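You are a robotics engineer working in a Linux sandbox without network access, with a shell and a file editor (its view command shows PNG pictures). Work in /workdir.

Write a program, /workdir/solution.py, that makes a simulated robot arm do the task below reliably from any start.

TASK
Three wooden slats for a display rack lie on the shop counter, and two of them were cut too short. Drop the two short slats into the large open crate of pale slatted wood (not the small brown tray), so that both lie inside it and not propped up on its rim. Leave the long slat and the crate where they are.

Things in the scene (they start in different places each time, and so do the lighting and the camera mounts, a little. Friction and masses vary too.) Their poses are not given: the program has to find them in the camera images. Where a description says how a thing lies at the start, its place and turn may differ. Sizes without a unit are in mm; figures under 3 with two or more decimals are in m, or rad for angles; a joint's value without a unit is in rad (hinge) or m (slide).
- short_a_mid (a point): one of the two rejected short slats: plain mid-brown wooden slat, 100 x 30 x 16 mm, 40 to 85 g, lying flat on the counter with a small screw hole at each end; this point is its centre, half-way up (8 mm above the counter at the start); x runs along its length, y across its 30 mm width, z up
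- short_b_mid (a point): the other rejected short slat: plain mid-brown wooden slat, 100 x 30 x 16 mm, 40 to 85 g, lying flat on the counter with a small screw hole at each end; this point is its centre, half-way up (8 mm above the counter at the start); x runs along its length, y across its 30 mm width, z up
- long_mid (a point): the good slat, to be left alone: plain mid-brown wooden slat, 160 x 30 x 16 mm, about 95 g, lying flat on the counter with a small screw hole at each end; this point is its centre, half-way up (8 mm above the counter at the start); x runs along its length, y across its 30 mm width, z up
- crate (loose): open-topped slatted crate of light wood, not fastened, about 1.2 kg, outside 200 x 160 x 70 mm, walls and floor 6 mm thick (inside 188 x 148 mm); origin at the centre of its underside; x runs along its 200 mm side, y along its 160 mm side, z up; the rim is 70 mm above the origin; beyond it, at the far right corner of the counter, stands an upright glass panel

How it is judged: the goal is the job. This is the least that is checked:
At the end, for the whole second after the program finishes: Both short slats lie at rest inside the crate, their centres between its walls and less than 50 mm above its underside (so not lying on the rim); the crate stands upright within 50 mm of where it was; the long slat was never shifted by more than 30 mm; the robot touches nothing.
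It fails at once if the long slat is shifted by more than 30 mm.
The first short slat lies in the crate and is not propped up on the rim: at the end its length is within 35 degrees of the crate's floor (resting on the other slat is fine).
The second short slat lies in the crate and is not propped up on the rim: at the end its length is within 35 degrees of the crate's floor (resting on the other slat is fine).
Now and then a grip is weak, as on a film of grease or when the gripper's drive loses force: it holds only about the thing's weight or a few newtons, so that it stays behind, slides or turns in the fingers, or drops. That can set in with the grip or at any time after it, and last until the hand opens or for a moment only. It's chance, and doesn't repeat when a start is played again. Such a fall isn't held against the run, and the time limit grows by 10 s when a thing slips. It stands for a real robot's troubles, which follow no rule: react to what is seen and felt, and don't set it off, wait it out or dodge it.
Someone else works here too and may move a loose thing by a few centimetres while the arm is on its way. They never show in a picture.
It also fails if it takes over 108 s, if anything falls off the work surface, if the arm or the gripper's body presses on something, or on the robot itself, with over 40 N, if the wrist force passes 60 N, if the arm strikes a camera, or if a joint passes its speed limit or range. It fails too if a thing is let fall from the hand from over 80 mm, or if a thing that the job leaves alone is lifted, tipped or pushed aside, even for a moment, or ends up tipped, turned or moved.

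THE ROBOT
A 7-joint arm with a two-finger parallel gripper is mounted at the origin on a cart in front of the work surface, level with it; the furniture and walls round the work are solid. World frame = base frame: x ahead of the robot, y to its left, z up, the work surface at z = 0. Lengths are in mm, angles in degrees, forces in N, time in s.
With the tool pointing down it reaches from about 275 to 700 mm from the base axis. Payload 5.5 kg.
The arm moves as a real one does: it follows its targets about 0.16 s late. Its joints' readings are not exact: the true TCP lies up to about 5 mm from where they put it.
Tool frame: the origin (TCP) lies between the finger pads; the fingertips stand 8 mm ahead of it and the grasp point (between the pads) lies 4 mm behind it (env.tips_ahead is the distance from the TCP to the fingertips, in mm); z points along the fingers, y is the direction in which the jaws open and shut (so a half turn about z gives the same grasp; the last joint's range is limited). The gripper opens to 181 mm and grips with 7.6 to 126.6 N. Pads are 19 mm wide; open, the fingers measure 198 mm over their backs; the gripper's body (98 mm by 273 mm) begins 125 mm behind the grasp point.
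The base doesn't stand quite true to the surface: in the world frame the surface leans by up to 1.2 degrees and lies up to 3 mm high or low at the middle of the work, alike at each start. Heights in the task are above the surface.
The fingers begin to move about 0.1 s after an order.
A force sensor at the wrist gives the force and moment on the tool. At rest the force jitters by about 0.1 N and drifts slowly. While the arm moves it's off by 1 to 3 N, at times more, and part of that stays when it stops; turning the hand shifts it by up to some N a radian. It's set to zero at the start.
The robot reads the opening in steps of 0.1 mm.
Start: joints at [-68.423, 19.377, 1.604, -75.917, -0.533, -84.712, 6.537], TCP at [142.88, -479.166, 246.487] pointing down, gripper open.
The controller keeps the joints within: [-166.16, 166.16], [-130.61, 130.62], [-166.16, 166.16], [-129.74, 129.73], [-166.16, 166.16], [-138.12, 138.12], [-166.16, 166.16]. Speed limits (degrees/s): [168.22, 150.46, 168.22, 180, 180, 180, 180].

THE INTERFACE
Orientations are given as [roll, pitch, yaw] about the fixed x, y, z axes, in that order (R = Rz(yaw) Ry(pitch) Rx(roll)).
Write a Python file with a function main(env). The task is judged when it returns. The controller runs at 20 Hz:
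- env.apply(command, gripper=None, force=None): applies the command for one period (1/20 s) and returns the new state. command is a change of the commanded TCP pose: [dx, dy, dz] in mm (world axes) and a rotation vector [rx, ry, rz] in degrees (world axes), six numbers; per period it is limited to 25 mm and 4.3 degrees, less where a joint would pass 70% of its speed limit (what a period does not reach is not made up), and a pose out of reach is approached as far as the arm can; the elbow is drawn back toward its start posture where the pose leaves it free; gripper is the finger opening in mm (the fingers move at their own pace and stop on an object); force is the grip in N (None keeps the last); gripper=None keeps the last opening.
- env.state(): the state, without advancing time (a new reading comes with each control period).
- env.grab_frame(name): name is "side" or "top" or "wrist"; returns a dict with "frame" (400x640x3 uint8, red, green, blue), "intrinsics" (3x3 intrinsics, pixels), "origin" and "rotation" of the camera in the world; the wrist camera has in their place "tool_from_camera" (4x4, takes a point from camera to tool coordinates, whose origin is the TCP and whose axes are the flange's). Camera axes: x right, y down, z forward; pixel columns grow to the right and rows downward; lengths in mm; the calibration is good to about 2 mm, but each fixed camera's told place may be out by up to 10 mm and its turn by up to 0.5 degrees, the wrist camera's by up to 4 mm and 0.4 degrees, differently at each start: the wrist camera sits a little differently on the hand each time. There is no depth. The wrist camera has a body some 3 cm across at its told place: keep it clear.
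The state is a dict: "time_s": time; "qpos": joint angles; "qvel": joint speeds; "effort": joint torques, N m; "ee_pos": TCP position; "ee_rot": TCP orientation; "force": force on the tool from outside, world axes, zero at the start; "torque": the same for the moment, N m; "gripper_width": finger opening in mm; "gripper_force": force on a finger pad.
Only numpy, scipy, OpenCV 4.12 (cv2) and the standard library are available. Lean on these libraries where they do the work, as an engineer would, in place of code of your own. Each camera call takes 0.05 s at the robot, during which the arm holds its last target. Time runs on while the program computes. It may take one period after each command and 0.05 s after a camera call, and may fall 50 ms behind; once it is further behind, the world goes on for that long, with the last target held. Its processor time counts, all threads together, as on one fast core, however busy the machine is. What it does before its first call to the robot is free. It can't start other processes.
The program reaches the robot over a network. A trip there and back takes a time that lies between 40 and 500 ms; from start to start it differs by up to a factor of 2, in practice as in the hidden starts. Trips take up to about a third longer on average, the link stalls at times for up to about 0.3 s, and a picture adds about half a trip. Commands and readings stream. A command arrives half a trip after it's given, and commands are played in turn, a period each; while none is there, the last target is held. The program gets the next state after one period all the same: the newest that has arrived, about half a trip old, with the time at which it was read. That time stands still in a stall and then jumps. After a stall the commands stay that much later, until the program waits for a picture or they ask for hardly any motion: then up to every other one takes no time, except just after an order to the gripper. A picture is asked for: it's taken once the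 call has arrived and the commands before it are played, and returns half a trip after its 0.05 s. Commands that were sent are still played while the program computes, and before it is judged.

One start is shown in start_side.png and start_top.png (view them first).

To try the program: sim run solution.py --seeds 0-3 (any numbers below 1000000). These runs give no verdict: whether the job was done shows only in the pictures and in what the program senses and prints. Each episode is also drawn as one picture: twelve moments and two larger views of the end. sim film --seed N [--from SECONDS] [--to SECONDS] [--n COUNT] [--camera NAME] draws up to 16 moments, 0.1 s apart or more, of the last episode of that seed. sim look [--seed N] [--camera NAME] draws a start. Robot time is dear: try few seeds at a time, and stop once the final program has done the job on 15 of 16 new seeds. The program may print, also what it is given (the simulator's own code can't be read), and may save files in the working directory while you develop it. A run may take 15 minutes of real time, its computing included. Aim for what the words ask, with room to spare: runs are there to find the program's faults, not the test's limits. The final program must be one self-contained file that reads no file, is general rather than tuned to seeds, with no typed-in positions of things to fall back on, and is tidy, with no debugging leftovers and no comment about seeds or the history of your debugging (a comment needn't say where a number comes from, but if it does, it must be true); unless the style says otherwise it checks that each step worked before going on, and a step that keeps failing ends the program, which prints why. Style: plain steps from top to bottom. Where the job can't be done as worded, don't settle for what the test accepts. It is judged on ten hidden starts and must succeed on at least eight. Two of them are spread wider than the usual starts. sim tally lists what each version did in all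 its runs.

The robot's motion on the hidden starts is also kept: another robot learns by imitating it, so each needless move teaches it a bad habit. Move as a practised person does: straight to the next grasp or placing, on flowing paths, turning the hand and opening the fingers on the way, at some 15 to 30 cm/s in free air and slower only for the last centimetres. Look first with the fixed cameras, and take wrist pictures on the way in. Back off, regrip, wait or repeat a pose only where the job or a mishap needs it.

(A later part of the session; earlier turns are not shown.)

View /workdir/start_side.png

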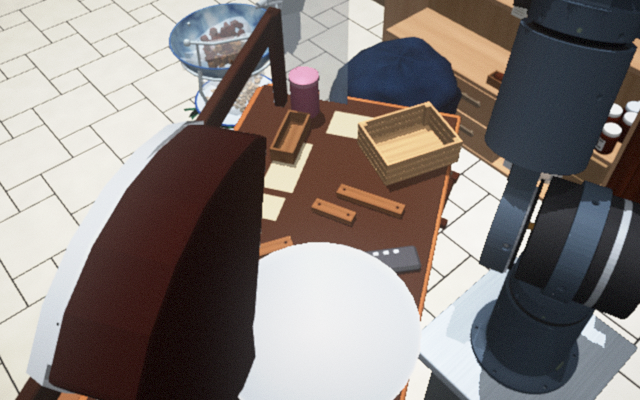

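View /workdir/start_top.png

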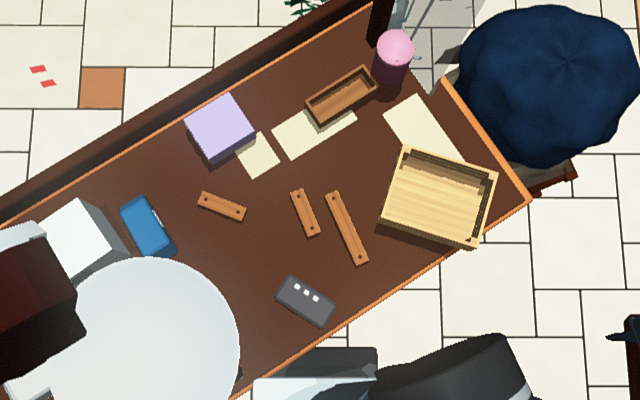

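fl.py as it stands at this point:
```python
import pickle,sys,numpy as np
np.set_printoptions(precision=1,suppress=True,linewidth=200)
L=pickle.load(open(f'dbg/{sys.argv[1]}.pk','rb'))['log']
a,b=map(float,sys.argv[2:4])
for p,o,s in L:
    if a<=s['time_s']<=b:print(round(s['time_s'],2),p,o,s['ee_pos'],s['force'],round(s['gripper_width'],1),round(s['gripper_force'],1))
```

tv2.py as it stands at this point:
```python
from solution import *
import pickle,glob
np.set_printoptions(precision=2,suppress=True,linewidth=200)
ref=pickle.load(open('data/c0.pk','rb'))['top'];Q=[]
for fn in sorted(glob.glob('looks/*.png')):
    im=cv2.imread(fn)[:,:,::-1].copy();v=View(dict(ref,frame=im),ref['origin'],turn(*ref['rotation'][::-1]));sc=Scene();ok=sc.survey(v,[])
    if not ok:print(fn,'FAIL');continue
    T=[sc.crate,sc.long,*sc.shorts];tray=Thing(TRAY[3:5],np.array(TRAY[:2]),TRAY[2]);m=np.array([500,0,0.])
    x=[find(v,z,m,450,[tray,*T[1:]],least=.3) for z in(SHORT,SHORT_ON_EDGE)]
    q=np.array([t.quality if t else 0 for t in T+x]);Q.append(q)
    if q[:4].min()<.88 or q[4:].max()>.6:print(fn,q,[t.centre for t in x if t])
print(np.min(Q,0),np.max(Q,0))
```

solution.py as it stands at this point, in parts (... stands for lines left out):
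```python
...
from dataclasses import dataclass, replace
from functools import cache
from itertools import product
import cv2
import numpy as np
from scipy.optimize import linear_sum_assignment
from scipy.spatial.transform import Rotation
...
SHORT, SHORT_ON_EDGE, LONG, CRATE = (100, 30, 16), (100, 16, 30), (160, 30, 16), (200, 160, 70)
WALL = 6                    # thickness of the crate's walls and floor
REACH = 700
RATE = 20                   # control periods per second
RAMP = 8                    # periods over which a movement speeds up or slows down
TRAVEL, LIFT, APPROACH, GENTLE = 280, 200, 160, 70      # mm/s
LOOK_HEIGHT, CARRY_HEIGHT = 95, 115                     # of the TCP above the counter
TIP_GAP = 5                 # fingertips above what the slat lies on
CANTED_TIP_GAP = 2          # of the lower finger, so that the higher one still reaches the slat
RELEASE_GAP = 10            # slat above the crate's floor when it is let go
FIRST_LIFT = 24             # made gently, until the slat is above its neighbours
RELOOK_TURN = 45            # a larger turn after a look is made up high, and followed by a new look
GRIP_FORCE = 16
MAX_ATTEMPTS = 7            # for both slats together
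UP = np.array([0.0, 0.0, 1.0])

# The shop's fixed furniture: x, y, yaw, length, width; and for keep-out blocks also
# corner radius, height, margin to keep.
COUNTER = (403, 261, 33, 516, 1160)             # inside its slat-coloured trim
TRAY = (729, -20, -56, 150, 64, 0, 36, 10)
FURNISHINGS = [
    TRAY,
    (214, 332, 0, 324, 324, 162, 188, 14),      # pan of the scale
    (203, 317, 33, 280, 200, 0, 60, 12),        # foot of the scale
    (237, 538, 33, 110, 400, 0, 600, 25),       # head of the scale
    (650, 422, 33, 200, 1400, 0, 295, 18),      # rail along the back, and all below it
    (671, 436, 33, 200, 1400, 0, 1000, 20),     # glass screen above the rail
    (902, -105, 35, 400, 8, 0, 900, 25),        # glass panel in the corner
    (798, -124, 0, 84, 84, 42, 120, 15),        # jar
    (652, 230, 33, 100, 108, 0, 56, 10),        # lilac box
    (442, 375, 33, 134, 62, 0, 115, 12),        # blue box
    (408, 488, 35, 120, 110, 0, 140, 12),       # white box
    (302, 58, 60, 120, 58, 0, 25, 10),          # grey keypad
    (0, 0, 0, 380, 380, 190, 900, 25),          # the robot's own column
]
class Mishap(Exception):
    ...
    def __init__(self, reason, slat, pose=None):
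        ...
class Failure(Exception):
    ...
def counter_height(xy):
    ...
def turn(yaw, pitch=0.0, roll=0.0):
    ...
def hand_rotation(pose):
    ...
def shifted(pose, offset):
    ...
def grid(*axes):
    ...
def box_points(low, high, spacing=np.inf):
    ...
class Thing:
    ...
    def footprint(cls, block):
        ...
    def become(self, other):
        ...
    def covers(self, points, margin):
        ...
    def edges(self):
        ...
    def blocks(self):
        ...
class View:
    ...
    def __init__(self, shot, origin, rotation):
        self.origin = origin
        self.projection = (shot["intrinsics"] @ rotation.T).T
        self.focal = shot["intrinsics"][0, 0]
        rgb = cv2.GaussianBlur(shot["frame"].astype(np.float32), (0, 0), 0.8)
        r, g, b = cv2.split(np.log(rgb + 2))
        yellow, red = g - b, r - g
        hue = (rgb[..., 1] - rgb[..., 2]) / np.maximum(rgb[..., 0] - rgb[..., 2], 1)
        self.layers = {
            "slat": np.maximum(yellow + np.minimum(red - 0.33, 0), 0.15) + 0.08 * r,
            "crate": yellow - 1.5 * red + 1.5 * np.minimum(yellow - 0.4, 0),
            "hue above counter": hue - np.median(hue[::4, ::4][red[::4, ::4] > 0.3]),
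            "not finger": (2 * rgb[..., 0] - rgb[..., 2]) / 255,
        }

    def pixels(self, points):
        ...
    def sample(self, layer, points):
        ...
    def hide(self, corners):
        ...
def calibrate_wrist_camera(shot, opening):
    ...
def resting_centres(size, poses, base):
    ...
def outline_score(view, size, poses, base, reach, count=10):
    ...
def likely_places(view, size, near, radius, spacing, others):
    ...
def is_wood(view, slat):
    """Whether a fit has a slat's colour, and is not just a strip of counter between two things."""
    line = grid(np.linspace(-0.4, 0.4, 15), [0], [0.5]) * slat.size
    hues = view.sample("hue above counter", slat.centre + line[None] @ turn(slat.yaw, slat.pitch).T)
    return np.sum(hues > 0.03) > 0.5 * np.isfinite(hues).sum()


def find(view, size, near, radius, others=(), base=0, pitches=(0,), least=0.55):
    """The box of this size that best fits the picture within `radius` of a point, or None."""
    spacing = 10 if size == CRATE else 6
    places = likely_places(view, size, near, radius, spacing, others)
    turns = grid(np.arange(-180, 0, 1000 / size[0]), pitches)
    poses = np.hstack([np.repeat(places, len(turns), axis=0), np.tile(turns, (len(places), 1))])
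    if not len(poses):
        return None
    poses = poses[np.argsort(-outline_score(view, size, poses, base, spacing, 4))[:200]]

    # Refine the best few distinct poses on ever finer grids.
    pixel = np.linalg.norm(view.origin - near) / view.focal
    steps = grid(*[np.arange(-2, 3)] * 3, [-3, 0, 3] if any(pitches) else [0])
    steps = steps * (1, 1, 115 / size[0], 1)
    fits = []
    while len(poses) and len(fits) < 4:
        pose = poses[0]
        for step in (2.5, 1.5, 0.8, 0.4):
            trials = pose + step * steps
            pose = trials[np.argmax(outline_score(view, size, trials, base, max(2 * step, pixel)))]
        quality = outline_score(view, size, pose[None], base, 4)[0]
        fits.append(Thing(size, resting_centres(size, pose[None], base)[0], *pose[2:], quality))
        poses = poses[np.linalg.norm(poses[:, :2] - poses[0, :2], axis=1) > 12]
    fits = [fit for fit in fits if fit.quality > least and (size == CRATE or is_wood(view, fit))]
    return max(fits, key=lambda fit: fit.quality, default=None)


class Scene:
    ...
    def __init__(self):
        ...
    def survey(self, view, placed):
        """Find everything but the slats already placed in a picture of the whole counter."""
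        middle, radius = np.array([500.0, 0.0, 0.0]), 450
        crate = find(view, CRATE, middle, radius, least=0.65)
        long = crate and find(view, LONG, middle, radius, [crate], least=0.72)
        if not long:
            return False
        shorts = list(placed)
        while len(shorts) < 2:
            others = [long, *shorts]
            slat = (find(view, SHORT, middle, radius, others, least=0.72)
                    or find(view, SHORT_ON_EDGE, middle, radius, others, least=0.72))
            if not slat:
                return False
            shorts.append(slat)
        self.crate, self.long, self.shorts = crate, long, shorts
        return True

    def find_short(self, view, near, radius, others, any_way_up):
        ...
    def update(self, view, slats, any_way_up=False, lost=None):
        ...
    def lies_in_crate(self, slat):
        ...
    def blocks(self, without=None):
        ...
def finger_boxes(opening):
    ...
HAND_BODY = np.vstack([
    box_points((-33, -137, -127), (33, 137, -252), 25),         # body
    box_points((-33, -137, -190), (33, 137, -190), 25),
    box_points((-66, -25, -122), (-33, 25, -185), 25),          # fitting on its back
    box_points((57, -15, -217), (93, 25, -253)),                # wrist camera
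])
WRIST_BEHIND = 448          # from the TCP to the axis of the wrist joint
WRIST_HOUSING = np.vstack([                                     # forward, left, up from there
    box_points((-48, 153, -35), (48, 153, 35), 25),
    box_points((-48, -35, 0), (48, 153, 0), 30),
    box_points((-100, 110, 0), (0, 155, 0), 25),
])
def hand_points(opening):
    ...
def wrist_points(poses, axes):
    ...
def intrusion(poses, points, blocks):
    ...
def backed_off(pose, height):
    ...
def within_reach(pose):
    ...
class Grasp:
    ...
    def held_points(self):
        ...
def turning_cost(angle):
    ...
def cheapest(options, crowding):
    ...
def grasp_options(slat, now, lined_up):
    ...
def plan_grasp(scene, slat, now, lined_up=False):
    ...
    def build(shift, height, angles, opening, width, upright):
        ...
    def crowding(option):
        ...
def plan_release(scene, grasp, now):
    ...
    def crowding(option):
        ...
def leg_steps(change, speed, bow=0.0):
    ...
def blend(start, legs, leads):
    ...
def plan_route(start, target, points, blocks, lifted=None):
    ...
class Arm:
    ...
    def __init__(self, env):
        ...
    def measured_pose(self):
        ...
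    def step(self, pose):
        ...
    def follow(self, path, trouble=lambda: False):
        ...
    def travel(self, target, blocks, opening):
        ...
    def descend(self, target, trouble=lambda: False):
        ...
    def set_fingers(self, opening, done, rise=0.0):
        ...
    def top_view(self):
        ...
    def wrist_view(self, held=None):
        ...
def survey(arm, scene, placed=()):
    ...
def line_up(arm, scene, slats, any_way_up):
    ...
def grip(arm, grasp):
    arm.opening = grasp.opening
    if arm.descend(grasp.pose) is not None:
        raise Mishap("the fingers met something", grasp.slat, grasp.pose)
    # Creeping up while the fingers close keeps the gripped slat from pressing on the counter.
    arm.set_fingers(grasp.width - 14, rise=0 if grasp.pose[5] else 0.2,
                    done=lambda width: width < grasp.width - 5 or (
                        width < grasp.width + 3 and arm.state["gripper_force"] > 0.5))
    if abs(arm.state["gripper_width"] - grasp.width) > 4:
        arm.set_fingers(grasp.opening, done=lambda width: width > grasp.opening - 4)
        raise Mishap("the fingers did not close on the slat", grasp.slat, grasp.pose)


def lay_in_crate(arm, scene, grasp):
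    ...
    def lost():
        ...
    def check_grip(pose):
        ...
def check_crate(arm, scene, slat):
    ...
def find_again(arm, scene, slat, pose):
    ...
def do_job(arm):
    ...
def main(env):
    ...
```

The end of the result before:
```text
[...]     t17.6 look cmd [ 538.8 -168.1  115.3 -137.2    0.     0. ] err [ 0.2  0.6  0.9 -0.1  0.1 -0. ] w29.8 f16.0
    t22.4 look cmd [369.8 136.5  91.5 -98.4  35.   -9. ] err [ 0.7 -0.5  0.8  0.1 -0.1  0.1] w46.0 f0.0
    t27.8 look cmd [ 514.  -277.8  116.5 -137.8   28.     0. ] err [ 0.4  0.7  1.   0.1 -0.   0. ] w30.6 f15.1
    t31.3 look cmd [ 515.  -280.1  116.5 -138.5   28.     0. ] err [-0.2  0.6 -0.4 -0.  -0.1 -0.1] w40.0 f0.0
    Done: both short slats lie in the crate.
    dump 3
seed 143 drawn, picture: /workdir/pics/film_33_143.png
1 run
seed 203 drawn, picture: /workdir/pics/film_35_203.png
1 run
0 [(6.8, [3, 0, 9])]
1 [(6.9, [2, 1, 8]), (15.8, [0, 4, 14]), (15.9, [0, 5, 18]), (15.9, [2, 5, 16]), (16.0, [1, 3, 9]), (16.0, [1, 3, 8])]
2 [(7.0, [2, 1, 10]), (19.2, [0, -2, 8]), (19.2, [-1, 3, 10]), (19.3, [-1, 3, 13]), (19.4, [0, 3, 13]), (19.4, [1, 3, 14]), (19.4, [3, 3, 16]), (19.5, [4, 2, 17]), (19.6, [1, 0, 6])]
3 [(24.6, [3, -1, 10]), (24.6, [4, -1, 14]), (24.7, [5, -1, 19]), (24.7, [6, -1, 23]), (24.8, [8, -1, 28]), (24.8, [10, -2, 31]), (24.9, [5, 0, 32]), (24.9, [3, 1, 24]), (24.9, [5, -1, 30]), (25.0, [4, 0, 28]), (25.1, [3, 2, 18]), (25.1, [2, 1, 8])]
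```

```bash
cd /workdir; python3 fl.py 3 24.2 25.3; python3 - <<'E'
from solution import *
import pickle
r=pickle.load(open('dbg/3.pk','rb'))['shots'][2];v=View(r['shot'],r['o'],r['r'])
for l in v.layers.values():l[r['mask']]=np.nan
p=np.array([[537.6,69.3,-120,0]])
print([outline_score(v,SHORT,p,0,k) for k in(2,4,6)],find(v,SHORT,np.array([545,67,4.]),66,least=0),find(v,SHORT,np.array([537,69,4.]),10,least=0))
f=cv2.GaussianBlur(r['shot']['frame'].astype('f4'),(0,0),.8);print(f[190,318],f[190,350],f[240,322],f[240,335])
cm=lambda v,lo,hi:cv2.applyColorMap(np.clip((np.nan_to_num(v)-lo)/(hi-lo)*255,0,255).astype('u1'),cv2.COLORMAP_TURBO)
cv2.imwrite('m.png',np.hstack([r['shot']['frame'][...,::-1],cm(v.layers['slat'],.4,1),cm(v.layers['hue above counter'],-.1,.4)]))
E
```

View /workdir/m.png

```text
24.22 [362.2 179.2  12.9 -99.2  28.   -9. ] 16 [362.  176.8  16.8] [-0.4  0.2 -0. ] 46.0 0.0
24.24 [362.2 179.2  12.9 -99.2  28.   -9. ] 16 [361.9 177.3  16. ] [-0.6  0.5  0.1] 46.0 0.0
24.31 [362.2 179.2  12.9 -99.2  28.   -9. ] 16 [361.8 178.2  14.5] [-0.3  0.3  0.2] 46.0 0.0
24.37 [362.2 179.2  12.9 -99.2  28.   -9. ] 16 [361.8 178.5  13.9] [-0.2  0.3 -0.1] 46.0 0.0
24.42 [362.2 179.2  12.9 -99.2  28.   -9. ] 16 [361.6 178.6  13.6] [-0.3  0.3 -0.1] 42.4 0.0
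24.46 [362.2 179.2  12.9 -99.2  28.   -9. ] 16 [361.4 178.6  13.5] [-0.   0.4  0. ] 35.7 0.1
24.5 [362.2 179.2  12.9 -99.2  28.   -9. ] 16 [361.3 178.6  13.4] [-0.3  0.1  1.5] 30.7 15.2
24.57 [362.2 179.2  13.  -99.2  28.   -9. ] 16 [361.1 178.6  13.2] [ 2.5 -1.1  9.5] 30.7 15.6
24.6 [362.2 179.2  13.4 -99.2  28.   -9. ] 16 [361.1 178.6  13.2] [ 3.7 -1.4 13.7] 30.7 15.8
24.66 [362.2 179.2  14.4 -99.2  28.   -9. ] 16 [361.  178.6  13.1] [ 5.3 -1.2 18.7] 30.7 16.1
24.72 [362.2 179.2  16.1 -99.2  28.   -9. ] 16 [360.9 178.6  13.1] [ 6.5 -1.1 22.8] 30.7 16.5
24.77 [362.2 179.2  18.6 -99.2  28.   -9. ] 16 [360.8 178.7  13. ] [ 7.5 -1.4 27.6] 30.7 16.7
24.82 [362.2 179.2  21.6 -99.2  28.   -9. ] 16 [360.8 178.7  13. ] [10.3 -1.5 31.3] 30.7 16.9
24.87 [362.2 179.2  24.9 -99.2  28.   -9. ] 16 [360.8 178.6  13. ] [ 4.6 -0.2 31.8] 30.7 16.8
24.92 [362.3 179.   28.5 -99.2  28.   -9. ] 16 [360.7 178.6  12.8] [ 2.9  1.3 23.8] 30.7 16.6
24.95 [362.4 178.5  32.5 -99.2  28.   -9. ] 16 [360.7 178.5  12.7] [ 4.5 -0.6 30.5] 30.7 17.0
25.01 [362.6 177.2  37.3 -99.2  28.   -9. ] 16 [360.7 178.5  12.7] [ 4.3 -0.1 28.2] 30.7 16.9
25.07 [363.  174.9  43.2 -99.2  28.   -9. ] 16 [360.5 178.5  12.8] [ 3.2  1.9 18.2] 30.7 16.3
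25.12 [363.5 171.6  50.1 -99.2  28.   -9. ] 16 [360.  178.4  12.9] [1.6 1.4 7.7] 30.7 15.7
25.17 [364.2 167.5  57.8 -99.2  28.   -9. ] 16 [359.1 178.3  13.1] [ 0.5  0.5 -0.6] 30.7 15.2
25.19 [365.  162.7  66.  -99.2  28.   -9. ] 16 [358.5 178.4  13.4] [ 0.3  0.1 -0.7] 30.6 15.2
25.27 [366.4 156.5  74.4 -99.4  28.   -9. ] 16 [357.2 179.2  15.6] [-0.7  0.5 -1.8] 30.6 15.2
[array([0.47887347]), array([0.43396824]), array([0.38051005])] Thing(size=(100, 30, 16), centre=array([540.8    ,  64.8    ,   4.43952]), yaw=np.float64(-126.665), pitch=np.float64(0.0), quality=np.float64(0.5393591387095776)) Thing(size=(100, 30, 16), centre=array([540.8    ,  64.8    ,   4.43952]), yaw=np.float64(-126.665), pitch=np.float64(0.0), quality=np.float64(0.5393591387095776))
[183.46806 128.22304  87.00284] [189.41954  127.521935  95.24117 ] [254.69516 226.89587 152.5555 ] [193.88542  132.35243   98.995285]
```

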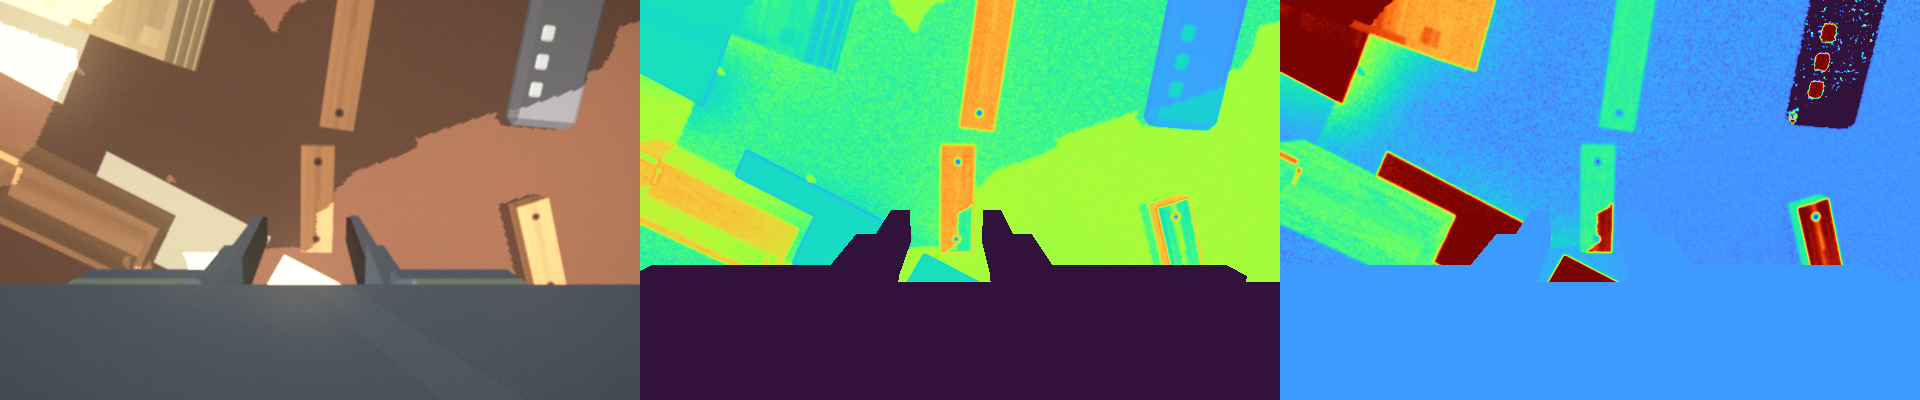

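```bash
cd /workdir; mkdir -p keep; for f in dbg/*; do cp $f keep/a$(basename $f); done; cp solution.py old.py; python3 - <<'E'
s=open('solution.py').read()
def rep(a,b,n=1):
    global s
    assert s.count(a)==n,(a,s.count(a));s=s.replace(a,b)
rep("""np.maximum(rgb[..., 0] - rgb[..., 2], 1)
""","""np.maximum(rgb[..., 0] - rgb[..., 2], 10)
        hue -= np.median(hue[::4, ::4][red[::4, ::4] > 0.3])        # the counter's
        pale = np.maximum(0.33 - red, 0)
        pale[rgb[..., 0] > 248] *= 0.4      # overexposure clips the red
""")
rep("np.maximum(yellow + np.minimum(red - 0.33, 0), 0.15) + 0.08 * r","np.maximum(yellow - pale, 0.15) + np.clip(hue, 0, 0.1) + 0.06 * r")
rep("hue - np.median(hue[::4, ::4][red[::4, ::4] > 0.3]),","hue,")
rep("rise=0 if grasp.pose[5] else 0.2,","rise=0.17,")
rep("CANTED_TIP_GAP = 2          #","CANTED_TIP_GAP = 1.5        #")
open('solution.py','w').write(s)
E
cat > cmp.py <<'E'
import old,solution,pickle,glob,numpy as np
np.set_printoptions(precision=2,suppress=True,linewidth=200)
for M in(old,solution):
  Q=[];F=[]
  for fn in sorted(glob.glob('keep/*.pk')):
    for i,r in enumerate(pickle.load(open(fn,'rb'))['shots']):
      if 'mask' not in r:continue
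      v=M.View(r['shot'],r['o'],r['r'])
      for l in v.layers.values():l[r['mask']]=np.nan
      T=[M.Thing(**t) for t in r['things']]
      if fn.endswith('a3.pk') and i==2:T.append(M.Thing(M.SHORT,np.array([537.6,69.3,4]),-120));print('hard',M.find(v,M.SHORT,T[-1].centre,66,least=0))
      T=[t for t in T if t.size!=M.CRATE]
      for t in T:
        f=M.find(v,t.size,t.centre,12,base=6*(t.centre[2]>11),least=0);Q.append(f.quality if f else 0)
      c=r['o']+r['r'][:,2]*(-r['o'][2]/r['r'][2,2]);f=M.find(v,M.SHORT,c,70,T,least=0);F.append(f.quality if f else 0)
  print(np.sort(Q),'\nfalse',np.sort(F))
E
python3 cmp.py; sed -i 's/\[tray,\*T/[*T/; s/q\[4:\].max()>.6/q[4:].max()>.65/' tv2.py; python3 tv2.py
```

```text
hard Thing(size=(100, 30, 16), centre=array([540.5 ,  65.  ,   4.44]), yaw=np.float64(-126.665), pitch=np.float64(0.0), quality=np.float64(0.5348329897902229))
[0.53 0.68 0.7  0.73 0.76 0.77 0.77 0.77 0.78 0.78 0.8  0.81 0.81 0.82 0.83 0.83 0.84 0.84 0.85 0.85 0.87 0.87 0.88 0.88 0.89 0.9  0.9  0.91 0.91 0.91 0.91 0.94 0.95 0.95 0.96 0.96] 
false [0.   0.18 0.22 0.24 0.24 0.28 0.31 0.34 0.39 0.4  0.41 0.41 0.42 0.42 0.43 0.43 0.43 0.46 0.47 0.47 0.5  0.51]
hard Thing(size=(100, 30, 16), centre=array([537.  ,  66.9 ,   4.45]), yaw=np.float64(-118.62), pitch=np.float64(0.0), quality=np.float64(0.932094756039706))
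[0.71 0.72 0.76 0.77 0.77 0.79 0.8  0.8  0.82 0.86 0.86 0.86 0.87 0.87 0.88 0.89 0.9  0.9  0.92 0.93 0.94 0.95 0.96 0.96 0.96 0.96 0.97 0.97 0.97 0.97 0.97 0.97 0.98 0.98 0.98 0.98] 
false [0.1  0.2  0.24 0.28 0.28 0.32 0.38 0.4  0.4  0.4  0.41 0.42 0.42 0.42 0.43 0.44 0.44 0.46 0.48 0.5  0.5  0.52]
looks/102.png [0.98 0.98 0.98 0.98 0.66 0.43] [array([693.2 , -19.6 ,   3.96]), array([685.4 , -21.7 ,  11.09])]
looks/107.png [0.99 0.98 0.98 0.98 0.58 0.65] [array([ 513.4 , -272.6 ,   10.31]), array([ 518.9 , -121.4 ,   14.76])]
looks/113.png [0.98 0.98 0.98 0.98 0.   0.69] [array([ 509.3 , -367.3 ,   18.91])]
looks/114.png [0.99 0.98 0.98 0.98 0.41 0.72] [array([679.  , -15.8 ,   4.08]), array([ 612.1 , -128.7 ,   13.74])]
looks/119.png [0.99 0.98 0.98 0.98 0.57 0.66] [array([ 517.1 , -358.6 ,   11.67]), array([ 516.7 , -355.4 ,   18.62])]
looks/130.png [0.98 0.98 0.98 0.98 0.49 0.67] [array([ 482.6 , -344.9 ,   11.87]), array([ 535.6 , -353.9 ,   18.37])]
looks/132.png [0.98 0.98 0.98 0.98 0.61 0.71] [array([ 507.5 , -358.9 ,   11.79]), array([ 507.9 , -357.9 ,   18.77])]
looks/136.png [0.98 0.98 0.98 0.97 0.   0.72] [array([ 505.6, -364.2,   18.9])]
looks/140.png [0.98 0.98 0.98 0.98 0.63 0.74] [array([ 510.  , -364.1 ,   11.85]), array([ 511.4 , -359.9 ,   18.76])]
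looks/141.png [0.98 0.98 0.98 0.98 0.63 0.66] [array([654.9 ,   9.6 ,   3.95]), array([ 495.4 , -353.1 ,   18.85])]
looks/144.png [0.97 0.98 0.98 0.97 0.4  0.68] [array([ 511.1 , -317.4 ,   11.07]), array([ 512.1 , -361.8 ,   18.79])]
looks/145.png [0.98 0.97 0.98 0.98 0.43 0.69] [array([240.6 ,  28.8 ,   8.69]), array([183.4 , 121.3 ,  14.87])]
looks/149.png [0.99 0.98 0.98 0.98 0.39 0.65] [array([673.9 ,  -4.9 ,   3.96]), array([ 594.3 , -170.2 ,   14.64])]
looks/153.png [0.98 0.98 0.98 0.98 0.56 0.65] [array([ 497.7 , -364.6 ,   12.01]), array([ 498.2 , -361.7 ,   18.95])]
[0.93 0.95 0.97 0.97 0.   0.  ] [0.99 0.98 0.98 0.98 0.66 0.74]
```

```bash
cd /workdir; python3 - <<'E'
s=open('solution.py').read()
def rep(a,b,n=1):
    global s
    assert s.count(a)==n,(a,s.count(a));s=s.replace(a,b)
rep("least=0.55):","least=0.6):")
rep("least=0.72)","least=0.78)",3)
rep("(403, 261, 33, 516, 1160) ","(410, 266, 33, 498, 1160) ")
open('solution.py','w').write(s)
E
cat > inj.py <<'E'

CARRY_HEIGHT=91;LOOK_HEIGHT=88
_lay=lay_in_crate;_I={'n':0,'k':0,'crate':None}
def lay_in_crate(arm,scene,grasp):
    _I['n']+=1;_I['crate']=scene.crate if _I['n'] in (1,3) else None;_I['m']=MARG[_I['n']>1];_lay(arm,scene,grasp)
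def _st3(self,p):
    o=self.opening
    if _I['crate'] and _I['crate'].covers(p,_I['m']): _I['crate']=None;_I['k']=12;print('inject',p)
    if _I['k']>0:
        _I['k']-=1;self.opening=44 if _I['k']>7 else o
    _st2(self,p);self.opening=o
    if 0<_I['k']<6:self.state=dict(self.state,gripper_width=16)
Arm.step=_st3
E
rm dbg/*; i=0; for m in "204 (25,-5)" "206 (5,40)" "202 (-12,15)" "205 (50,-20)"; do set -- $m; (cat solution.py hooks.py inj.py; echo "MARG=$2") > inj_run.py; sim run inj_run.py --seeds $1; done > r.txt; cut -c1-220 r.txt
```

```text
seed 204: ran (33.52 s, 1.8 s of it while the program computed)
  peaks (forces smoothed over 0.04 s; joint_speed as a share of its limit): {'wrist_N': 11.84, 'joint_speed': 0.46}
  printed:
    top (200, 160, 70) [ 520.8 -228.5   36.5] y-123 p0 q0.98 | (160, 30, 16) [369.7 219.5   4. ] y-142 p0 q0.98 | (100, 30, 16) [568.1 128.9   3.1] y-130 p0 q0.98 | (100, 30, 16) [478.  142.    3.9] y-127 p0 q0.98
    t4.5 look cmd [ 478.   142.    83.9 -127.1   -0.    -0. ] err [-0.  -2.6  1.4 -0.  -0.1  0.1] w55.9 f0.0
        (100, 30, 16) [473.  142.6   4. ] y-128 p0 q0.98 | (160, 30, 16) [366.1 220.8   4. ] y-143 p0 q0.88
    inject [ 452.9 -162.9   91.8 -123.3    0.     0. ]
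    8.4 s: the slat slipped out of the fingers; looking again
    t9.7 look cmd [ 434.6 -133.2   97.9 -123.8    0.1    0.6] err [ 0.6 -1.3  0.4  0.  -0.1 -0. ] w55.9 f0.0
        (100, 30, 16) [ 411.  -153.9    9.6] y-111 p0 q0.98 | (200, 160, 70) [ 506.6 -221.9   36.6] y-123 p0 q0.98
    t12.1 look cmd [ 568.1  128.9   83.1 -129.8    0.     0. ] err [-0.4 -1.2  1.5 -0.1  0.   0. ] w55.9 f0.0
        (100, 30, 16) [560.6 133.    3.1] y-130 p0 q0.97 | (160, 30, 16) [364.  223.1   4. ] y-143 p0 q0.95
    t16.6 look cmd [ 483.9 -207.3   92.6 -122.8    0.     0. ] err [0.4 1.5 2.8 0.  0.1 0.2] w29.8 f16.0
        (100, 30, 16) [ 414.9 -154.8    9.6] y-111 p0 q0.98 | (200, 160, 70) [ 511.2 -222.3   36.5] y-122 p0 q0.98
    t20.8 look cmd [ 414.9 -154.8   89.6  -20.7    0.     0. ] err [ 1.4 -2.3  3.2 -0.1 -0.4 -0.1] w126.0 f0.0
        (100, 30, 16) [ 485.1 -208.3   15.6] y-122 p0 q0.97 | (100, 30, 16) [ 410.3 -153.4    9.6] y-111 p0 q0.98 | (200, 160, 70) [ 506.5 -222.3   36.6] y-123 p0 q0.85
    23.4 s: the slat slipped out of the fingers; looking again
    t24.4 look cmd [ 408.4 -153.2   92.6  -20.9    0.4   -0.1] err [ 0.  -0.3  0.5 -0.  -0.1 -0. ] w86.0 f0.0
        (100, 30, 16) [ 485.9 -208.5   15.6] y-122 p0 q0.97 | (100, 30, 16) [ 413.  -149.6    9.5] y-112 p0 q0.98 | (200, 160, 70) [ 507.7 -223.1   36.6] y-124 p0 q0.85
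    t25.5 look cmd [ 413.  -149.6   89.5  -22.     0.     0. ] err [-0.3 -0.3  0.5  0.  -0.  -0. ] w126.0 f0.0
        (100, 30, 16) [ 486.9 -208.7   15.6] y-122 p0 q0.97 | (100, 30, 16) [ 413.8 -150.3    9.5] y-112 p0 q0.98 | (200, 160, 70) [ 507.9 -222.7   36.6] y-123 p0 q0.85
    t29.0 look cmd [ 518.1 -230.    94.8  -32.8   -0.2    0.1] err [0. 0. 0. 0. 0. 0.] w99.9 f16.0
        (200, 160, 70) [ 510.2 -225.4   36.6] y-122 p0 q0.84
    t31.9 look cmd [ 533.  -239.9   92.5  -32.5    0.     0. ] err [ 0.1 -1.  -2.6 -0.1  0.2 -0.1] w109.9 f0.0
        (100, 30, 16) [ 485.9 -208.3   15.6] y-120 p0 q0.84 | (100, 30, 16) [ 531.5 -239.9   15.6] y-122 p0 q0.97 | (200, 160, 70) [ 507.3 -223.3   36.6] y-122 p0 q0.84
    Done: both short slats lie in the crate.
    dump 0
seed 204 drawn, picture: /workdir/pics/film_37_204.png
1 run
seed 206: ran (17.29 s, 1.78 s of it while the program computed)
  peaks (forces smoothed over 0.04 s; joint_speed as a share of its limit): {'wrist_N': 32.02, 'joint_speed': 0.34}; upsets: ['short_a was moved 22 mm at 4.1 s']
  printed:
    top (200, 160, 70) [ 501.8 -185.7   36. ] y-104 p0 q0.98 | (160, 30, 16) [519.7 248.7   1.7] y-91 p0 q0.98 | (100, 30, 16) [501.4  68.9   4.9] y-131 p0 q0.98 | (100, 30, 16) [570.6 -19.1   5.5] y-78 p0 q0.97
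    t4.9 look cmd [570.6 -19.1  85.5 -77.6   0.    0. ] err [ 0.3 -1.7  1.6  0.  -0.2  0.1] w55.9 f0.0
        (100, 30, 16) [574.1 -22.4   5.5] y-78 p0 q0.96 | (200, 160, 70) [ 504.6 -189.6   36.1] y-105 p0 q0.92
    inject [555.7 -96.1  89.9 -89.6   0.    0. ]
    8.7 s: the slat slipped out of the fingers; looking again
    t10.5 look cmd [572.9 -25.5  88.6 -79.    0.1   0. ] err [-0.1 -0.1  0.2 -0.   0.  -0. ] w55.9 f0.0
        (100, 16, 30) [590.3 -20.9  12.2] y-125 p0 q0.86 | (200, 160, 70) [ 504.6 -186.1   36. ] y-104 p0 q0.96
    t13.1 look cmd [ 590.3  -20.9   85.2 -125.4    0.     0. ] err [-0.  -1.2 -0.1  0.1 -0.3  0.1] w42.0 f0.0
        (100, 30, 16) [497.5  92.    4.5] y-133 p0 q0.83 | (100, 16, 30) [590.5 -22.1  12.3] y-126 p0 q0.95 | (200, 160, 70) [ 504.6 -186.9   36. ] y-103 p0 q0.81
    Stopped: there is no clear path for the hand.
    dump 1
seed 206 drawn, picture: /workdir/pics/film_38_206.png
1 run
seed 202: ran (21.78 s, 1.23 s of it while the program computed)
  peaks (forces smoothed over 0.04 s; joint_speed as a share of its limit): {'wrist_N': 11.24, 'joint_speed': 0.32}
  printed:
    top (200, 160, 70) [ 550.  -178.    35.3] y-121 p0 q0.99 | (160, 30, 16) [446.   55.1   5.8] y-76 p0 q0.98 | (100, 30, 16) [409.6 230.1   3.3] y-74 p0 q0.98 | (100, 30, 16) [538.5  44.9   4.8] y-109 p0 q0.98
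    t4.6 look cmd [ 538.5   44.9   84.8 -109.2    0.     0. ] err [ 0.2 -1.7  1.7  0.  -0.1  0.2] w55.9 f0.0
        (100, 30, 16) [531.5  42.4   4.9] y-110 p0 q0.98 | (200, 160, 70) [ 548.9 -182.3   35.4] y-114 p0 q0.84 | (160, 30, 16) [439.6  52.6   5.9] y-77 p0 q0.98
    inject [ 504.  -155.4   91.3 -114.1    0.     0. ]
    t8.5 look cmd [ 524.3 -171.1   91.5 -114.4    0.     0. ] err [0.4 1.3 3.3 0.  0.  0.2] w16.2 f0.0
    8.5 s: the slat slipped out of the fingers; looking again
    t9.6 look cmd [ 524.3 -171.1   91.5 -114.4    0.     0. ] err [ 0.4 -0.4  0.4  0.1 -0.1  0. ] w55.9 f0.0
        (100, 30, 16) [ 548.3 -176.5   14.3] y-115 p0 q0.96 | (200, 160, 70) [ 538.2 -175.3   35.4] y-120 p0 q0.97
    t12.4 look cmd [420.1 193.1  83.3 -74.1  28.    0. ] err [ 0.9 -0.4  1.4  0.1 -0.2  0.2] w55.9 f0.0
        (100, 30, 16) [401.9 229.4   3.4] y-75 p0 q0.97 | (160, 30, 16) [436.9  55.3   5.9] y-75 p0 q0.74
    t17.3 look cmd [ 494.3 -175.1   91.5 -120.3   28.     0. ] err [-0.8  1.4  2.   0.1  0.  -0. ] w29.7 f16.0
        (100, 30, 16) [ 550.  -172.3   14.2] y-114 p0 q0.85 | (200, 160, 70) [ 539.4 -174.2   35.4] y-121 p0 q0.97
    t20.2 look cmd [ 495.5 -173.9   91.5 -120.5   28.     0. ] err [-0.   0.2  0.1  0.  -0.  -0. ] w40.0 f0.0
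        (100, 30, 16) [ 506.6 -150.5   14.4] y-120 p0 q0.93 | (100, 30, 16) [ 548.4 -173.9   14.3] y-114 p0 q0.95 | (200, 160, 70) [ 538.4 -174.2   35.4] y-120 p0 q0.97
    Done: both short slats lie in the crate.
    dump 2
seed 202 drawn, picture: /workdir/pics/film_39_202.png
1 run
seed 205: ran (33.38 s, 3.04 s of it while the program computed)
  peaks (forces smoothed over 0.04 s; joint_speed as a share of its limit): {'wrist_N': 13.15, 'joint_speed': 0.38}; upsets: ['short_a was moved 21 mm at 3.6 s']
  printed:
    top (200, 160, 70) [ 512.9 -166.4   35.6] y-131 p0 q0.96 | (160, 30, 16) [565.6  86.1   3.8] y-91 p0 q0.98 | (100, 30, 16) [438.6  28.2   6.3] y-131 p0 q0.98 | (100, 30, 16) [471.4 172.6   3.5] y-127 p0 q0.98
    t4.2 look cmd [ 438.6   28.2   86.3 -131.3   -0.    -0. ] err [-0.9 -1.7  0.9 -0.  -0.1  0. ] w55.9 f0.0
        (100, 30, 16) [438.6  23.    6.4] y-132 p0 q0.97
    inject [ 407.8  -93.    90.9 -131.4    0.     0. ]
    7.5 s: the slat slipped out of the fingers; looking again
    t9.0 look cmd [ 392.   -64.5   96.6 -131.2    0.4    0.4] err [ 1.3 -1.1  1.3  0.1 -0.   0.1] w55.9 f0.0
        (100, 30, 16) [ 406.1 -100.3    8.8] y-129 p0 q0.97
    t11.8 look cmd [ 406.1 -100.3   88.8  -39.1    0.     0. ] err [-1.4  0.8 -0.6 -0.2  0.1  0.1] w126.0 f0.0
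        (100, 30, 16) [ 411.1 -102.3    8.8] y-128 p0 q0.97 | (200, 160, 70) [ 509.8 -170.2   35.7] y-132 p0 q0.84 | (160, 30, 16) [563.2  83.    3.9] y-91 p0 q0.91
    t15.8 look cmd [ 481.4 -144.9   91.6  -41.7    0.     0. ] err [ 1.1  0.7  2.5  0.1 -0.2  0.1] w99.9 f16.0
        (200, 160, 70) [ 506.8 -170.7   35.7] y-132 p0 q0.83
    t19.7 look cmd [471.4 172.6  83.5 -36.7   0.    0. ] err [-0.1 -0.9  0.7 -0.1 -0.   0. ] w126.0 f0.0
        (100, 30, 16) [466.5 147.6   4. ] y-128 p0 q0.97 | (160, 30, 16) [561.2  81.6   3.9] y-92 p0 q0.94
    inject [ 467.2 -134.9   91.2  -41.4    0.     0. ]
    23.6 s: the slat slipped out of the fingers; looking again
    t24.8 look cmd [ 445.7 -108.7   97.7  -41.2   -0.6    0.2] err [ 0.9 -0.5  0.3  0.  -0.  -0. ] w99.9 f16.0
        (100, 30, 16) [ 474.5 -145.7   14.7] y-133 p0 q0.92 | (100, 30, 16) [453.8 -95.3  78.1] y-131 p0 q0.79 | (160, 30, 16) [559.2  80.9   4. ] y-92 p0 q0.86
    t27.6 look cmd [ 453.8  -95.3  128.3 -130.8   -0.     0. ] err [-1.   1.1 -0.9  0.1 -0.  -0.1] w99.9 f16.0
        (100, 30, 16) [ 481.  -141.3   14.5] y-132 p0 q0.64 | (200, 160, 70) [ 509.3 -164.7   35.6] y-131 p0 q0.84
    27.6 s: the slat is not where it was; looking again
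    top (200, 160, 70) [ 509.3 -164.7   35.6] y-131 p0 q0.84 | (160, 30, 16) [559.2  80.9   4. ] y-92 p0 q0.86 | (100, 30, 16) [ 481.  -141.3   14.5] y-132 p0 q0.64 | (100, 30, 16) [453.8 -95.3  78.1] y-131 p0 q0.79
    top (200, 160, 70) [ 509.3 -164.7   35.6] y-131 p0 q0.84 | (160, 30, 16) [559.2  80.9   4. ] y-92 p0 q0.86 | (100, 30, 16) [ 481.  -141.3   14.5] y-132 p0 q0.64 | (100, 30, 16) [453.8 -95.3  78.1] y-131 p0 q0.79
    top (200, 160, 70) [ 509.3 -164.7   35.6] y-131 p0 q0.84 | (160, 30, 16) [559.2  80.9   4. ] y-92 p0 q0.86 | (100, 30, 16) [ 481.  -141.3   14.5] y-132 p0 q0.64 | (100, 30, 16) [453.8 -95.3  78.1] y-131 p0 q0.79
    Stopped: the top camera does not show the crate and all the slats.
    dump 3
seed 205 drawn, picture: /workdir/pics/film_40_205.png
1 run
```

```bash
cd /workdir; python3 fl.py 1 6.3 9.2; python3 fl.py 0 22.3 23.5; sim film --seed 206 --from 6.8 --to 9.8 --n 12 --camera wrist
```

View /workdir/pics/part_4_206.png

```text
6.35 [574.1 -22.4  11.3 -78.4   0.    0. ] 16 [574.6 -22.6  22.3] [0.2 0.3 0.3] 55.9 0.0
6.4 [574.1 -22.4  11.5 -78.4   0.    0. ] 16 [574.7 -22.6  19.5] [0.2 0.4 0.3] 55.9 0.0
6.44 [574.1 -22.4  11.7 -78.4   0.    0. ] 16 [574.6 -22.6  17.3] [ 0.2  0.5 -0.3] 55.9 0.0
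6.48 [574.1 -22.4  11.8 -78.4   0.    0. ] 16 [574.4 -22.6  15.3] [ 0.3  0.5 -0.2] 55.9 0.0
6.54 [574.1 -22.4  12.  -78.4   0.    0. ] 16 [574.1 -22.7  13.1] [ 0.1 -0.1 -0.2] 55.9 0.0
6.59 [574.1 -22.4  12.2 -78.4   0.    0. ] 16 [573.9 -22.7  11.9] [-0.  -0.1 -0.4] 55.9 0.0
6.64 [574.1 -22.4  12.3 -78.4   0.    0. ] 16 [573.8 -22.7  11.3] [ 0.1  0.  -0.1] 55.9 0.0
6.69 [574.1 -22.4  12.5 -78.4   0.    0. ] 16 [573.6 -22.7  11. ] [ 0.1 -0.1  0. ] 51.3 0.0
6.73 [574.1 -22.4  12.7 -78.4   0.    0. ] 16 [573.3 -22.7  10.9] [ 0.2 -0.1  0.1] 44.1 0.0
6.79 [574.1 -22.4  12.8 -78.4   0.    0. ] 16 [573.  -22.7  11. ] [ 0.3 -0.1  0.1] 32.4 0.0
6.85 [574.1 -22.4  13.  -78.4   0.    0. ] 16 [572.6 -22.7  11. ] [ 0.7 -0.  -0.3] 29.8 16.0
6.9 [574.1 -22.4  13.1 -78.4   0.    0. ] 16 [572.3 -22.8  10.9] [1.3 0.2 4.4] 29.8 16.0
6.92 [574.1 -22.4  13.5 -78.4   0.    0. ] 16 [572.2 -22.8  10.9] [1.9 0.4 6.5] 29.8 16.0
7.0 [574.1 -22.4  14.5 -78.4   0.    0. ] 16 [571.8 -22.8  10.9] [2.8 0.4 9.4] 29.8 16.0
7.05 [574.1 -22.4  16.3 -78.4   0.    0. ] 16 [571.5 -22.9  10.9] [2.6 0.4 9.9] 29.8 16.0
7.1 [574.1 -22.4  18.9 -78.4   0.    0. ] 16 [571.5 -22.8  11. ] [ 0.5 -0.1  1.7] 29.8 16.0
7.15 [574.1 -22.4  22.  -78.4   0.    0. ] 16 [571.5 -22.8  11. ] [-0.5 -0.   0.3] 29.8 16.0
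7.2 [574.1 -22.4  25.7 -78.4   0.    0. ] 16 [571.9 -22.7  11.1] [-0.4  0.5 -0.5] 29.8 16.0
7.25 [574.1 -22.4  30.1 -78.4   0.    0. ] 16 [572.8 -22.6  11.5] [ 0.1  0.3 -0.6] 29.8 16.0
7.29 [574.1 -22.4  35.8 -78.4   0.    0. ] 16 [573.5 -22.5  11.8] [ 0.9  0.2 -0.5] 29.8 16.0
7.34 [574.1 -22.4  43.  -78.4   0.    0. ] 16 [573.8 -22.5  12.3] [ 0.1  0.2 -0.5] 29.8 16.0
7.38 [574.1 -22.4  51.7 -78.4   0.    0. ] 16 [573.9 -22.6  12.6] [-0.1  0.2 -0.4] 29.8 16.0
7.45 [574.1 -22.4  61.4 -78.4   0.    0. ] 16 [573.9 -22.6  13. ] [ 0.1  0.3 -0.3] 29.8 16.0
7.49 [574.1 -22.4  70.7 -78.4   0.    0. ] 16 [573.9 -22.6  13.3] [ 0.3  0.1 -0.4] 29.8 16.0
7.55 [574.1 -22.4  78.4 -78.4   0.    0. ] 16 [573.6 -22.7  13.9] [ 0.1  0.  -0.5] 29.8 16.0
7.59 [574.1 -22.4  83.8 -78.4   0.    0. ] 16 [573.2 -22.7  14.4] [ 0.1  0.2 -0.3] 29.8 16.0
7.64 [574.1 -22.4  86.9 -78.4   0.    0. ] 16 [572.5 -22.7  15.2] [ 0.  0. -1.] 29.8 16.0
7.69 [574.1 -22.4  88.2 -78.4   0.    0. ] 16 [571.9 -22.7  16.6] [-0.1  0.4 -1.5] 29.8 16.0
7.73 [574.1 -22.4  88.5 -78.4   0.    0. ] 16 [571.6 -22.7  18.8] [-0.   0.5 -2.2] 29.8 16.0
7.78 [574.1 -22.4  88.5 -78.4   0.    0. ] 16 [571.7 -22.7  22. ] [-0.2  0.3 -1.7] 29.8 16.0
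7.83 [574.  -22.7  88.5 -78.4   0.    0. ] 16 [572.  -22.7  28.1] [ 0.2  0.4 -1.3] 29.8 16.0
7.88 [573.6 -24.3  88.5 -78.7   0.    0. ] 16 [572.4 -22.7  34.8] [ 0.  -0.3 -1.5] 29.8 16.0
7.92 [572.7 -28.1  88.6 -79.3   0.    0. ] 16 [572.8 -22.8  41.4] [ 0.6  0.2 -0.8] 29.8 16.0
7.99 [571.  -34.8  88.7 -80.3   0.    0. ] 16 [573.3 -23.1  53.1] [-1.  -0.  -0.6] 29.8 16.0
8.04 [568.6 -44.4  88.9 -81.7   0.    0. ] 16 [573.8 -23.3  62.3] [-0.5 -0.  -0.3] 29.8 16.0
8.08 [565.7 -56.2  89.1 -83.5   0.    0. ] 16 [574.4 -23.4  69.5] [-0.   0.2  0.8] 29.8 16.0
8.14 [562.4 -69.3  89.4 -85.5   0.    0. ] 16 [575.1 -23.6  78.1] [ 0.  -0.4  0.3] 29.8 16.0
8.2 [559.1 -82.7  89.6 -87.5   0.    0. ] 16 [575.5 -23.6  84.2] [ 0.5 -0.2  0.7] 29.8 16.0
8.24 [555.7 -96.1  89.9 -89.6   0.    0. ] 44 [575.5 -23.6  86.7] [ 0.5 -0.   0.3] 29.8 16.0
8.28 [ 552.4 -109.5   90.2  -91.6    0.     0. ] 44 [575.2 -23.4  88. ] [-0.1 -0.1  0.1] 29.8 16.0
8.33 [ 549.1 -122.8   90.4  -93.6    0.     0. ] 44 [574.7 -23.3  88.4] [-0.3  0.1 -0.7] 29.8 16.0
8.38 [ 545.7 -136.2   90.7  -95.7    0.     0. ] 44 [574.2 -23.   88.5] [-0.2 -0.2 -0.6] 29.8 16.0
8.42 [ 542.4 -149.6   90.9  -97.7    0.     0. ] 16 [574.  -22.7  88.5] [ 0.1  0.5 -0.6] 29.8 16.0
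8.49 [ 539.1 -162.7   91.2  -99.7    0.     0. ] 16 [573.4 -23.6  88.6] [ 0.5  1.8 -0.9] 29.8 16.0
8.53 [ 536.2 -174.5   91.4 -101.5    0.     0. ] 16 [572.9 -25.5  88.6] [ 0.8  2.3 -1.4] 29.8 16.0
8.6 [ 534.  -183.4   91.6 -102.8    0.     0. ] 16 [571.2 -35.3  89.2] [ 0.6  1.7 -1.2] 29.8 16.0
8.64 [ 532.7 -188.7   91.7 -103.6    0.     0. ] 16 [569.8 -44.   90. ] [ 1.3  1.1 -1.6] 29.8 16.0
8.69 [ 532.2 -190.4   91.7 -103.9    0.     0. ] 16 [567.4 -56.6  90.9] [ 1.4  0.7 -1.1] 29.8 16.0
8.74 [ 532.3 -190.1   91.7 -103.9    0.     0. ] 56 [564.2 -70.5  91.3] [ 1.2  0.9 -0. ] 29.8 16.0
8.79 [ 532.7 -188.5   91.7 -103.6    0.     0. ] 56 [560.4 -84.7  91.6] [ 0.4 -0.2  1.2] 34.5 0.0
8.85 [ 533.7 -184.6   91.6 -103.     0.     0. ] 56 [ 556.1 -100.9   92.1] [ 0.7  0.3 -0.2] 41.1 0.0
8.9 [ 535.4 -177.7   91.5 -102.     0.     0. ] 56 [ 552.4 -114.3   92.6] [-0.9  0.  -0.4] 43.0 0.0
8.95 [ 537.8 -167.8   91.3 -100.5    0.     0. ] 56 [ 548.4 -127.6   93. ] [-0.4 -0.2 -0.1] 43.4 0.0
8.99 [ 540.8 -155.7   91.1  -98.7    0.     0. ] 56 [ 544.9 -138.6   93.3] [ 0.2 -0.3  0.7] 39.1 0.0
9.03 [ 544.1 -142.3   90.8  -96.6    0.     0. ] 56 [ 541.4 -149.4   93.6] [-0.3  0.1  0.9] 32.1 0.0
9.09 [ 547.5 -128.6   90.6  -94.6    0.     0. ] 56 [ 537.8 -164.    94.2] [-1.1 -0.7  0.9] 21.6 0.0
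9.15 [ 550.9 -114.8   90.3  -92.5    0.     0. ] 56 [ 535.5 -176.7   94.7] [ 0.9 -1.6  0.1] 17.7 0.0
9.19 [ 554.3 -101.1   90.1  -90.4    0.     0. ] 56 [ 534.  -183.5   94.8] [-0.5 -1.7  0.5] 16.6 0.0
22.31 [ 410.3 -153.4   15.8  -20.9    0.     0. ] 86 [ 409.6 -153.5   15.4] [ 0.1  0.1 -0.3] 126.0 0.0
22.36 [ 410.3 -153.4   16.   -20.9    0.     0. ] 86 [ 409.2 -153.4   15. ] [ 0.  -0.  -0.3] 122.4 0.0
22.41 [ 410.3 -153.4   16.1  -20.9    0.     0. ] 86 [ 408.7 -153.3   14.9] [ 0.1  0.1 -0.2] 114.1 0.0
22.45 [ 410.3 -153.4   16.3  -20.9    0.     0. ] 86 [ 408.3 -153.2   14.9] [ 0.1 -0.1  0.1] 105.9 0.0
22.51 [ 410.3 -153.4   16.5  -20.9    0.     0. ] 86 [ 407.8 -153.1   14.9] [1.  0.1 4.2] 99.9 16.0
22.55 [ 410.3 -153.4   16.6  -20.9    0.     0. ] 86 [ 407.5 -153.    14.8] [ 2.4 -0.2  9. ] 99.9 16.0
22.61 [ 410.3 -153.4   17.   -20.9    0.     0. ] 86 [ 407.2 -152.9   14.9] [ 0.7 -0.4  3.9] 99.9 16.0
22.66 [ 410.3 -153.4   18.1  -20.9    0.     0. ] 86 [ 407.1 -152.9   14.9] [-0.2 -0.3 -0.2] 99.9 16.0
22.71 [ 410.3 -153.4   19.9  -20.9    0.     0. ] 86 [ 407.5 -153.    15. ] [-0.5  0.  -0.3] 99.9 7.1
22.76 [ 410.3 -153.4   22.5  -20.9    0.     0. ] 86 [ 408.4 -153.2   15.3] [-0.3 -0.   0.1] 100.0 4.4
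22.79 [ 410.3 -153.4   25.8  -20.9    0.     0. ] 86 [ 409.1 -153.4   15.6] [ 0.1 -0.2 -0.1] 100.0 4.2
22.85 [ 410.3 -153.4   29.6  -20.9    0.     0. ] 86 [ 410.2 -153.6   16. ] [ 0.5 -0.1  0.1] 99.9 4.1
22.91 [ 410.3 -153.4   34.1  -20.9    0.     0. ] 86 [ 410.3 -153.6   16.4] [ 0.2 -0.2 -0.1] 99.9 4.1
22.95 [ 410.3 -153.4   39.8  -20.9    0.     0. ] 86 [ 410.2 -153.6   16.7] [ 0.  -0.1 -0.5] 99.9 4.1
23.01 [ 410.3 -153.4   47.1  -20.9    0.     0. ] 86 [ 409.9 -153.5   17.3] [ 0.1 -0.1 -0.6] 99.9 4.1
23.04 [ 410.3 -153.4   55.8  -20.9    0.     0. ] 86 [ 409.6 -153.5   17.8] [ 0.3 -0.  -0.5] 99.9 4.1
23.11 [ 410.3 -153.4   65.5  -20.9    0.     0. ] 86 [ 408.7 -153.2   18.9] [-0.   0.2 -1.3] 99.9 4.1
23.16 [ 410.3 -153.4   74.9  -20.9    0.     0. ] 86 [ 408.  -153.1   20.6] [-0.2  0.4 -1.7] 99.9 4.1
23.21 [ 410.3 -153.4   82.6  -20.9    0.     0. ] 86 [ 407.9 -153.1   23.5] [-0.1 -0.  -1.4] 98.8 0.5
23.25 [ 410.3 -153.4   88.   -20.9    0.     0. ] 86 [ 408.  -153.1   26.9] [ 0.   0.2 -1.2] 91.3 0.0
23.31 [ 410.3 -153.4   92.   -20.9    0.     0. ] 86 [ 408.4 -153.2   33. ] [ 0.2 -0.  -0.8] 87.6 0.0
23.36 [ 410.3 -153.4   94.5  -20.9    0.     0. ] 86 [ 408.8 -153.3   39.6] [ 0.2  0.3 -0.8] 86.5 0.0
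23.41 [ 410.3 -153.4   95.3  -20.9    0.     0. ] 86 [ 409.  -153.4   47.2] [ 0.5  0.2 -0.3] 86.2 0.0
23.46 [ 410.2 -153.4   95.2  -20.9    0.    -0. ] 86 [ 409.3 -153.5   55.6] [ 0.5 -0.1 -0.1] 86.1 0.0
23.5 [ 410.1 -153.4   95.   -20.9    0.    -0. ] 86 [ 409.7 -153.6   63. ] [ 0.  -0.2 -0.4] 86.1 0.0
picture: /workdir/pics/part_4_206.png
```

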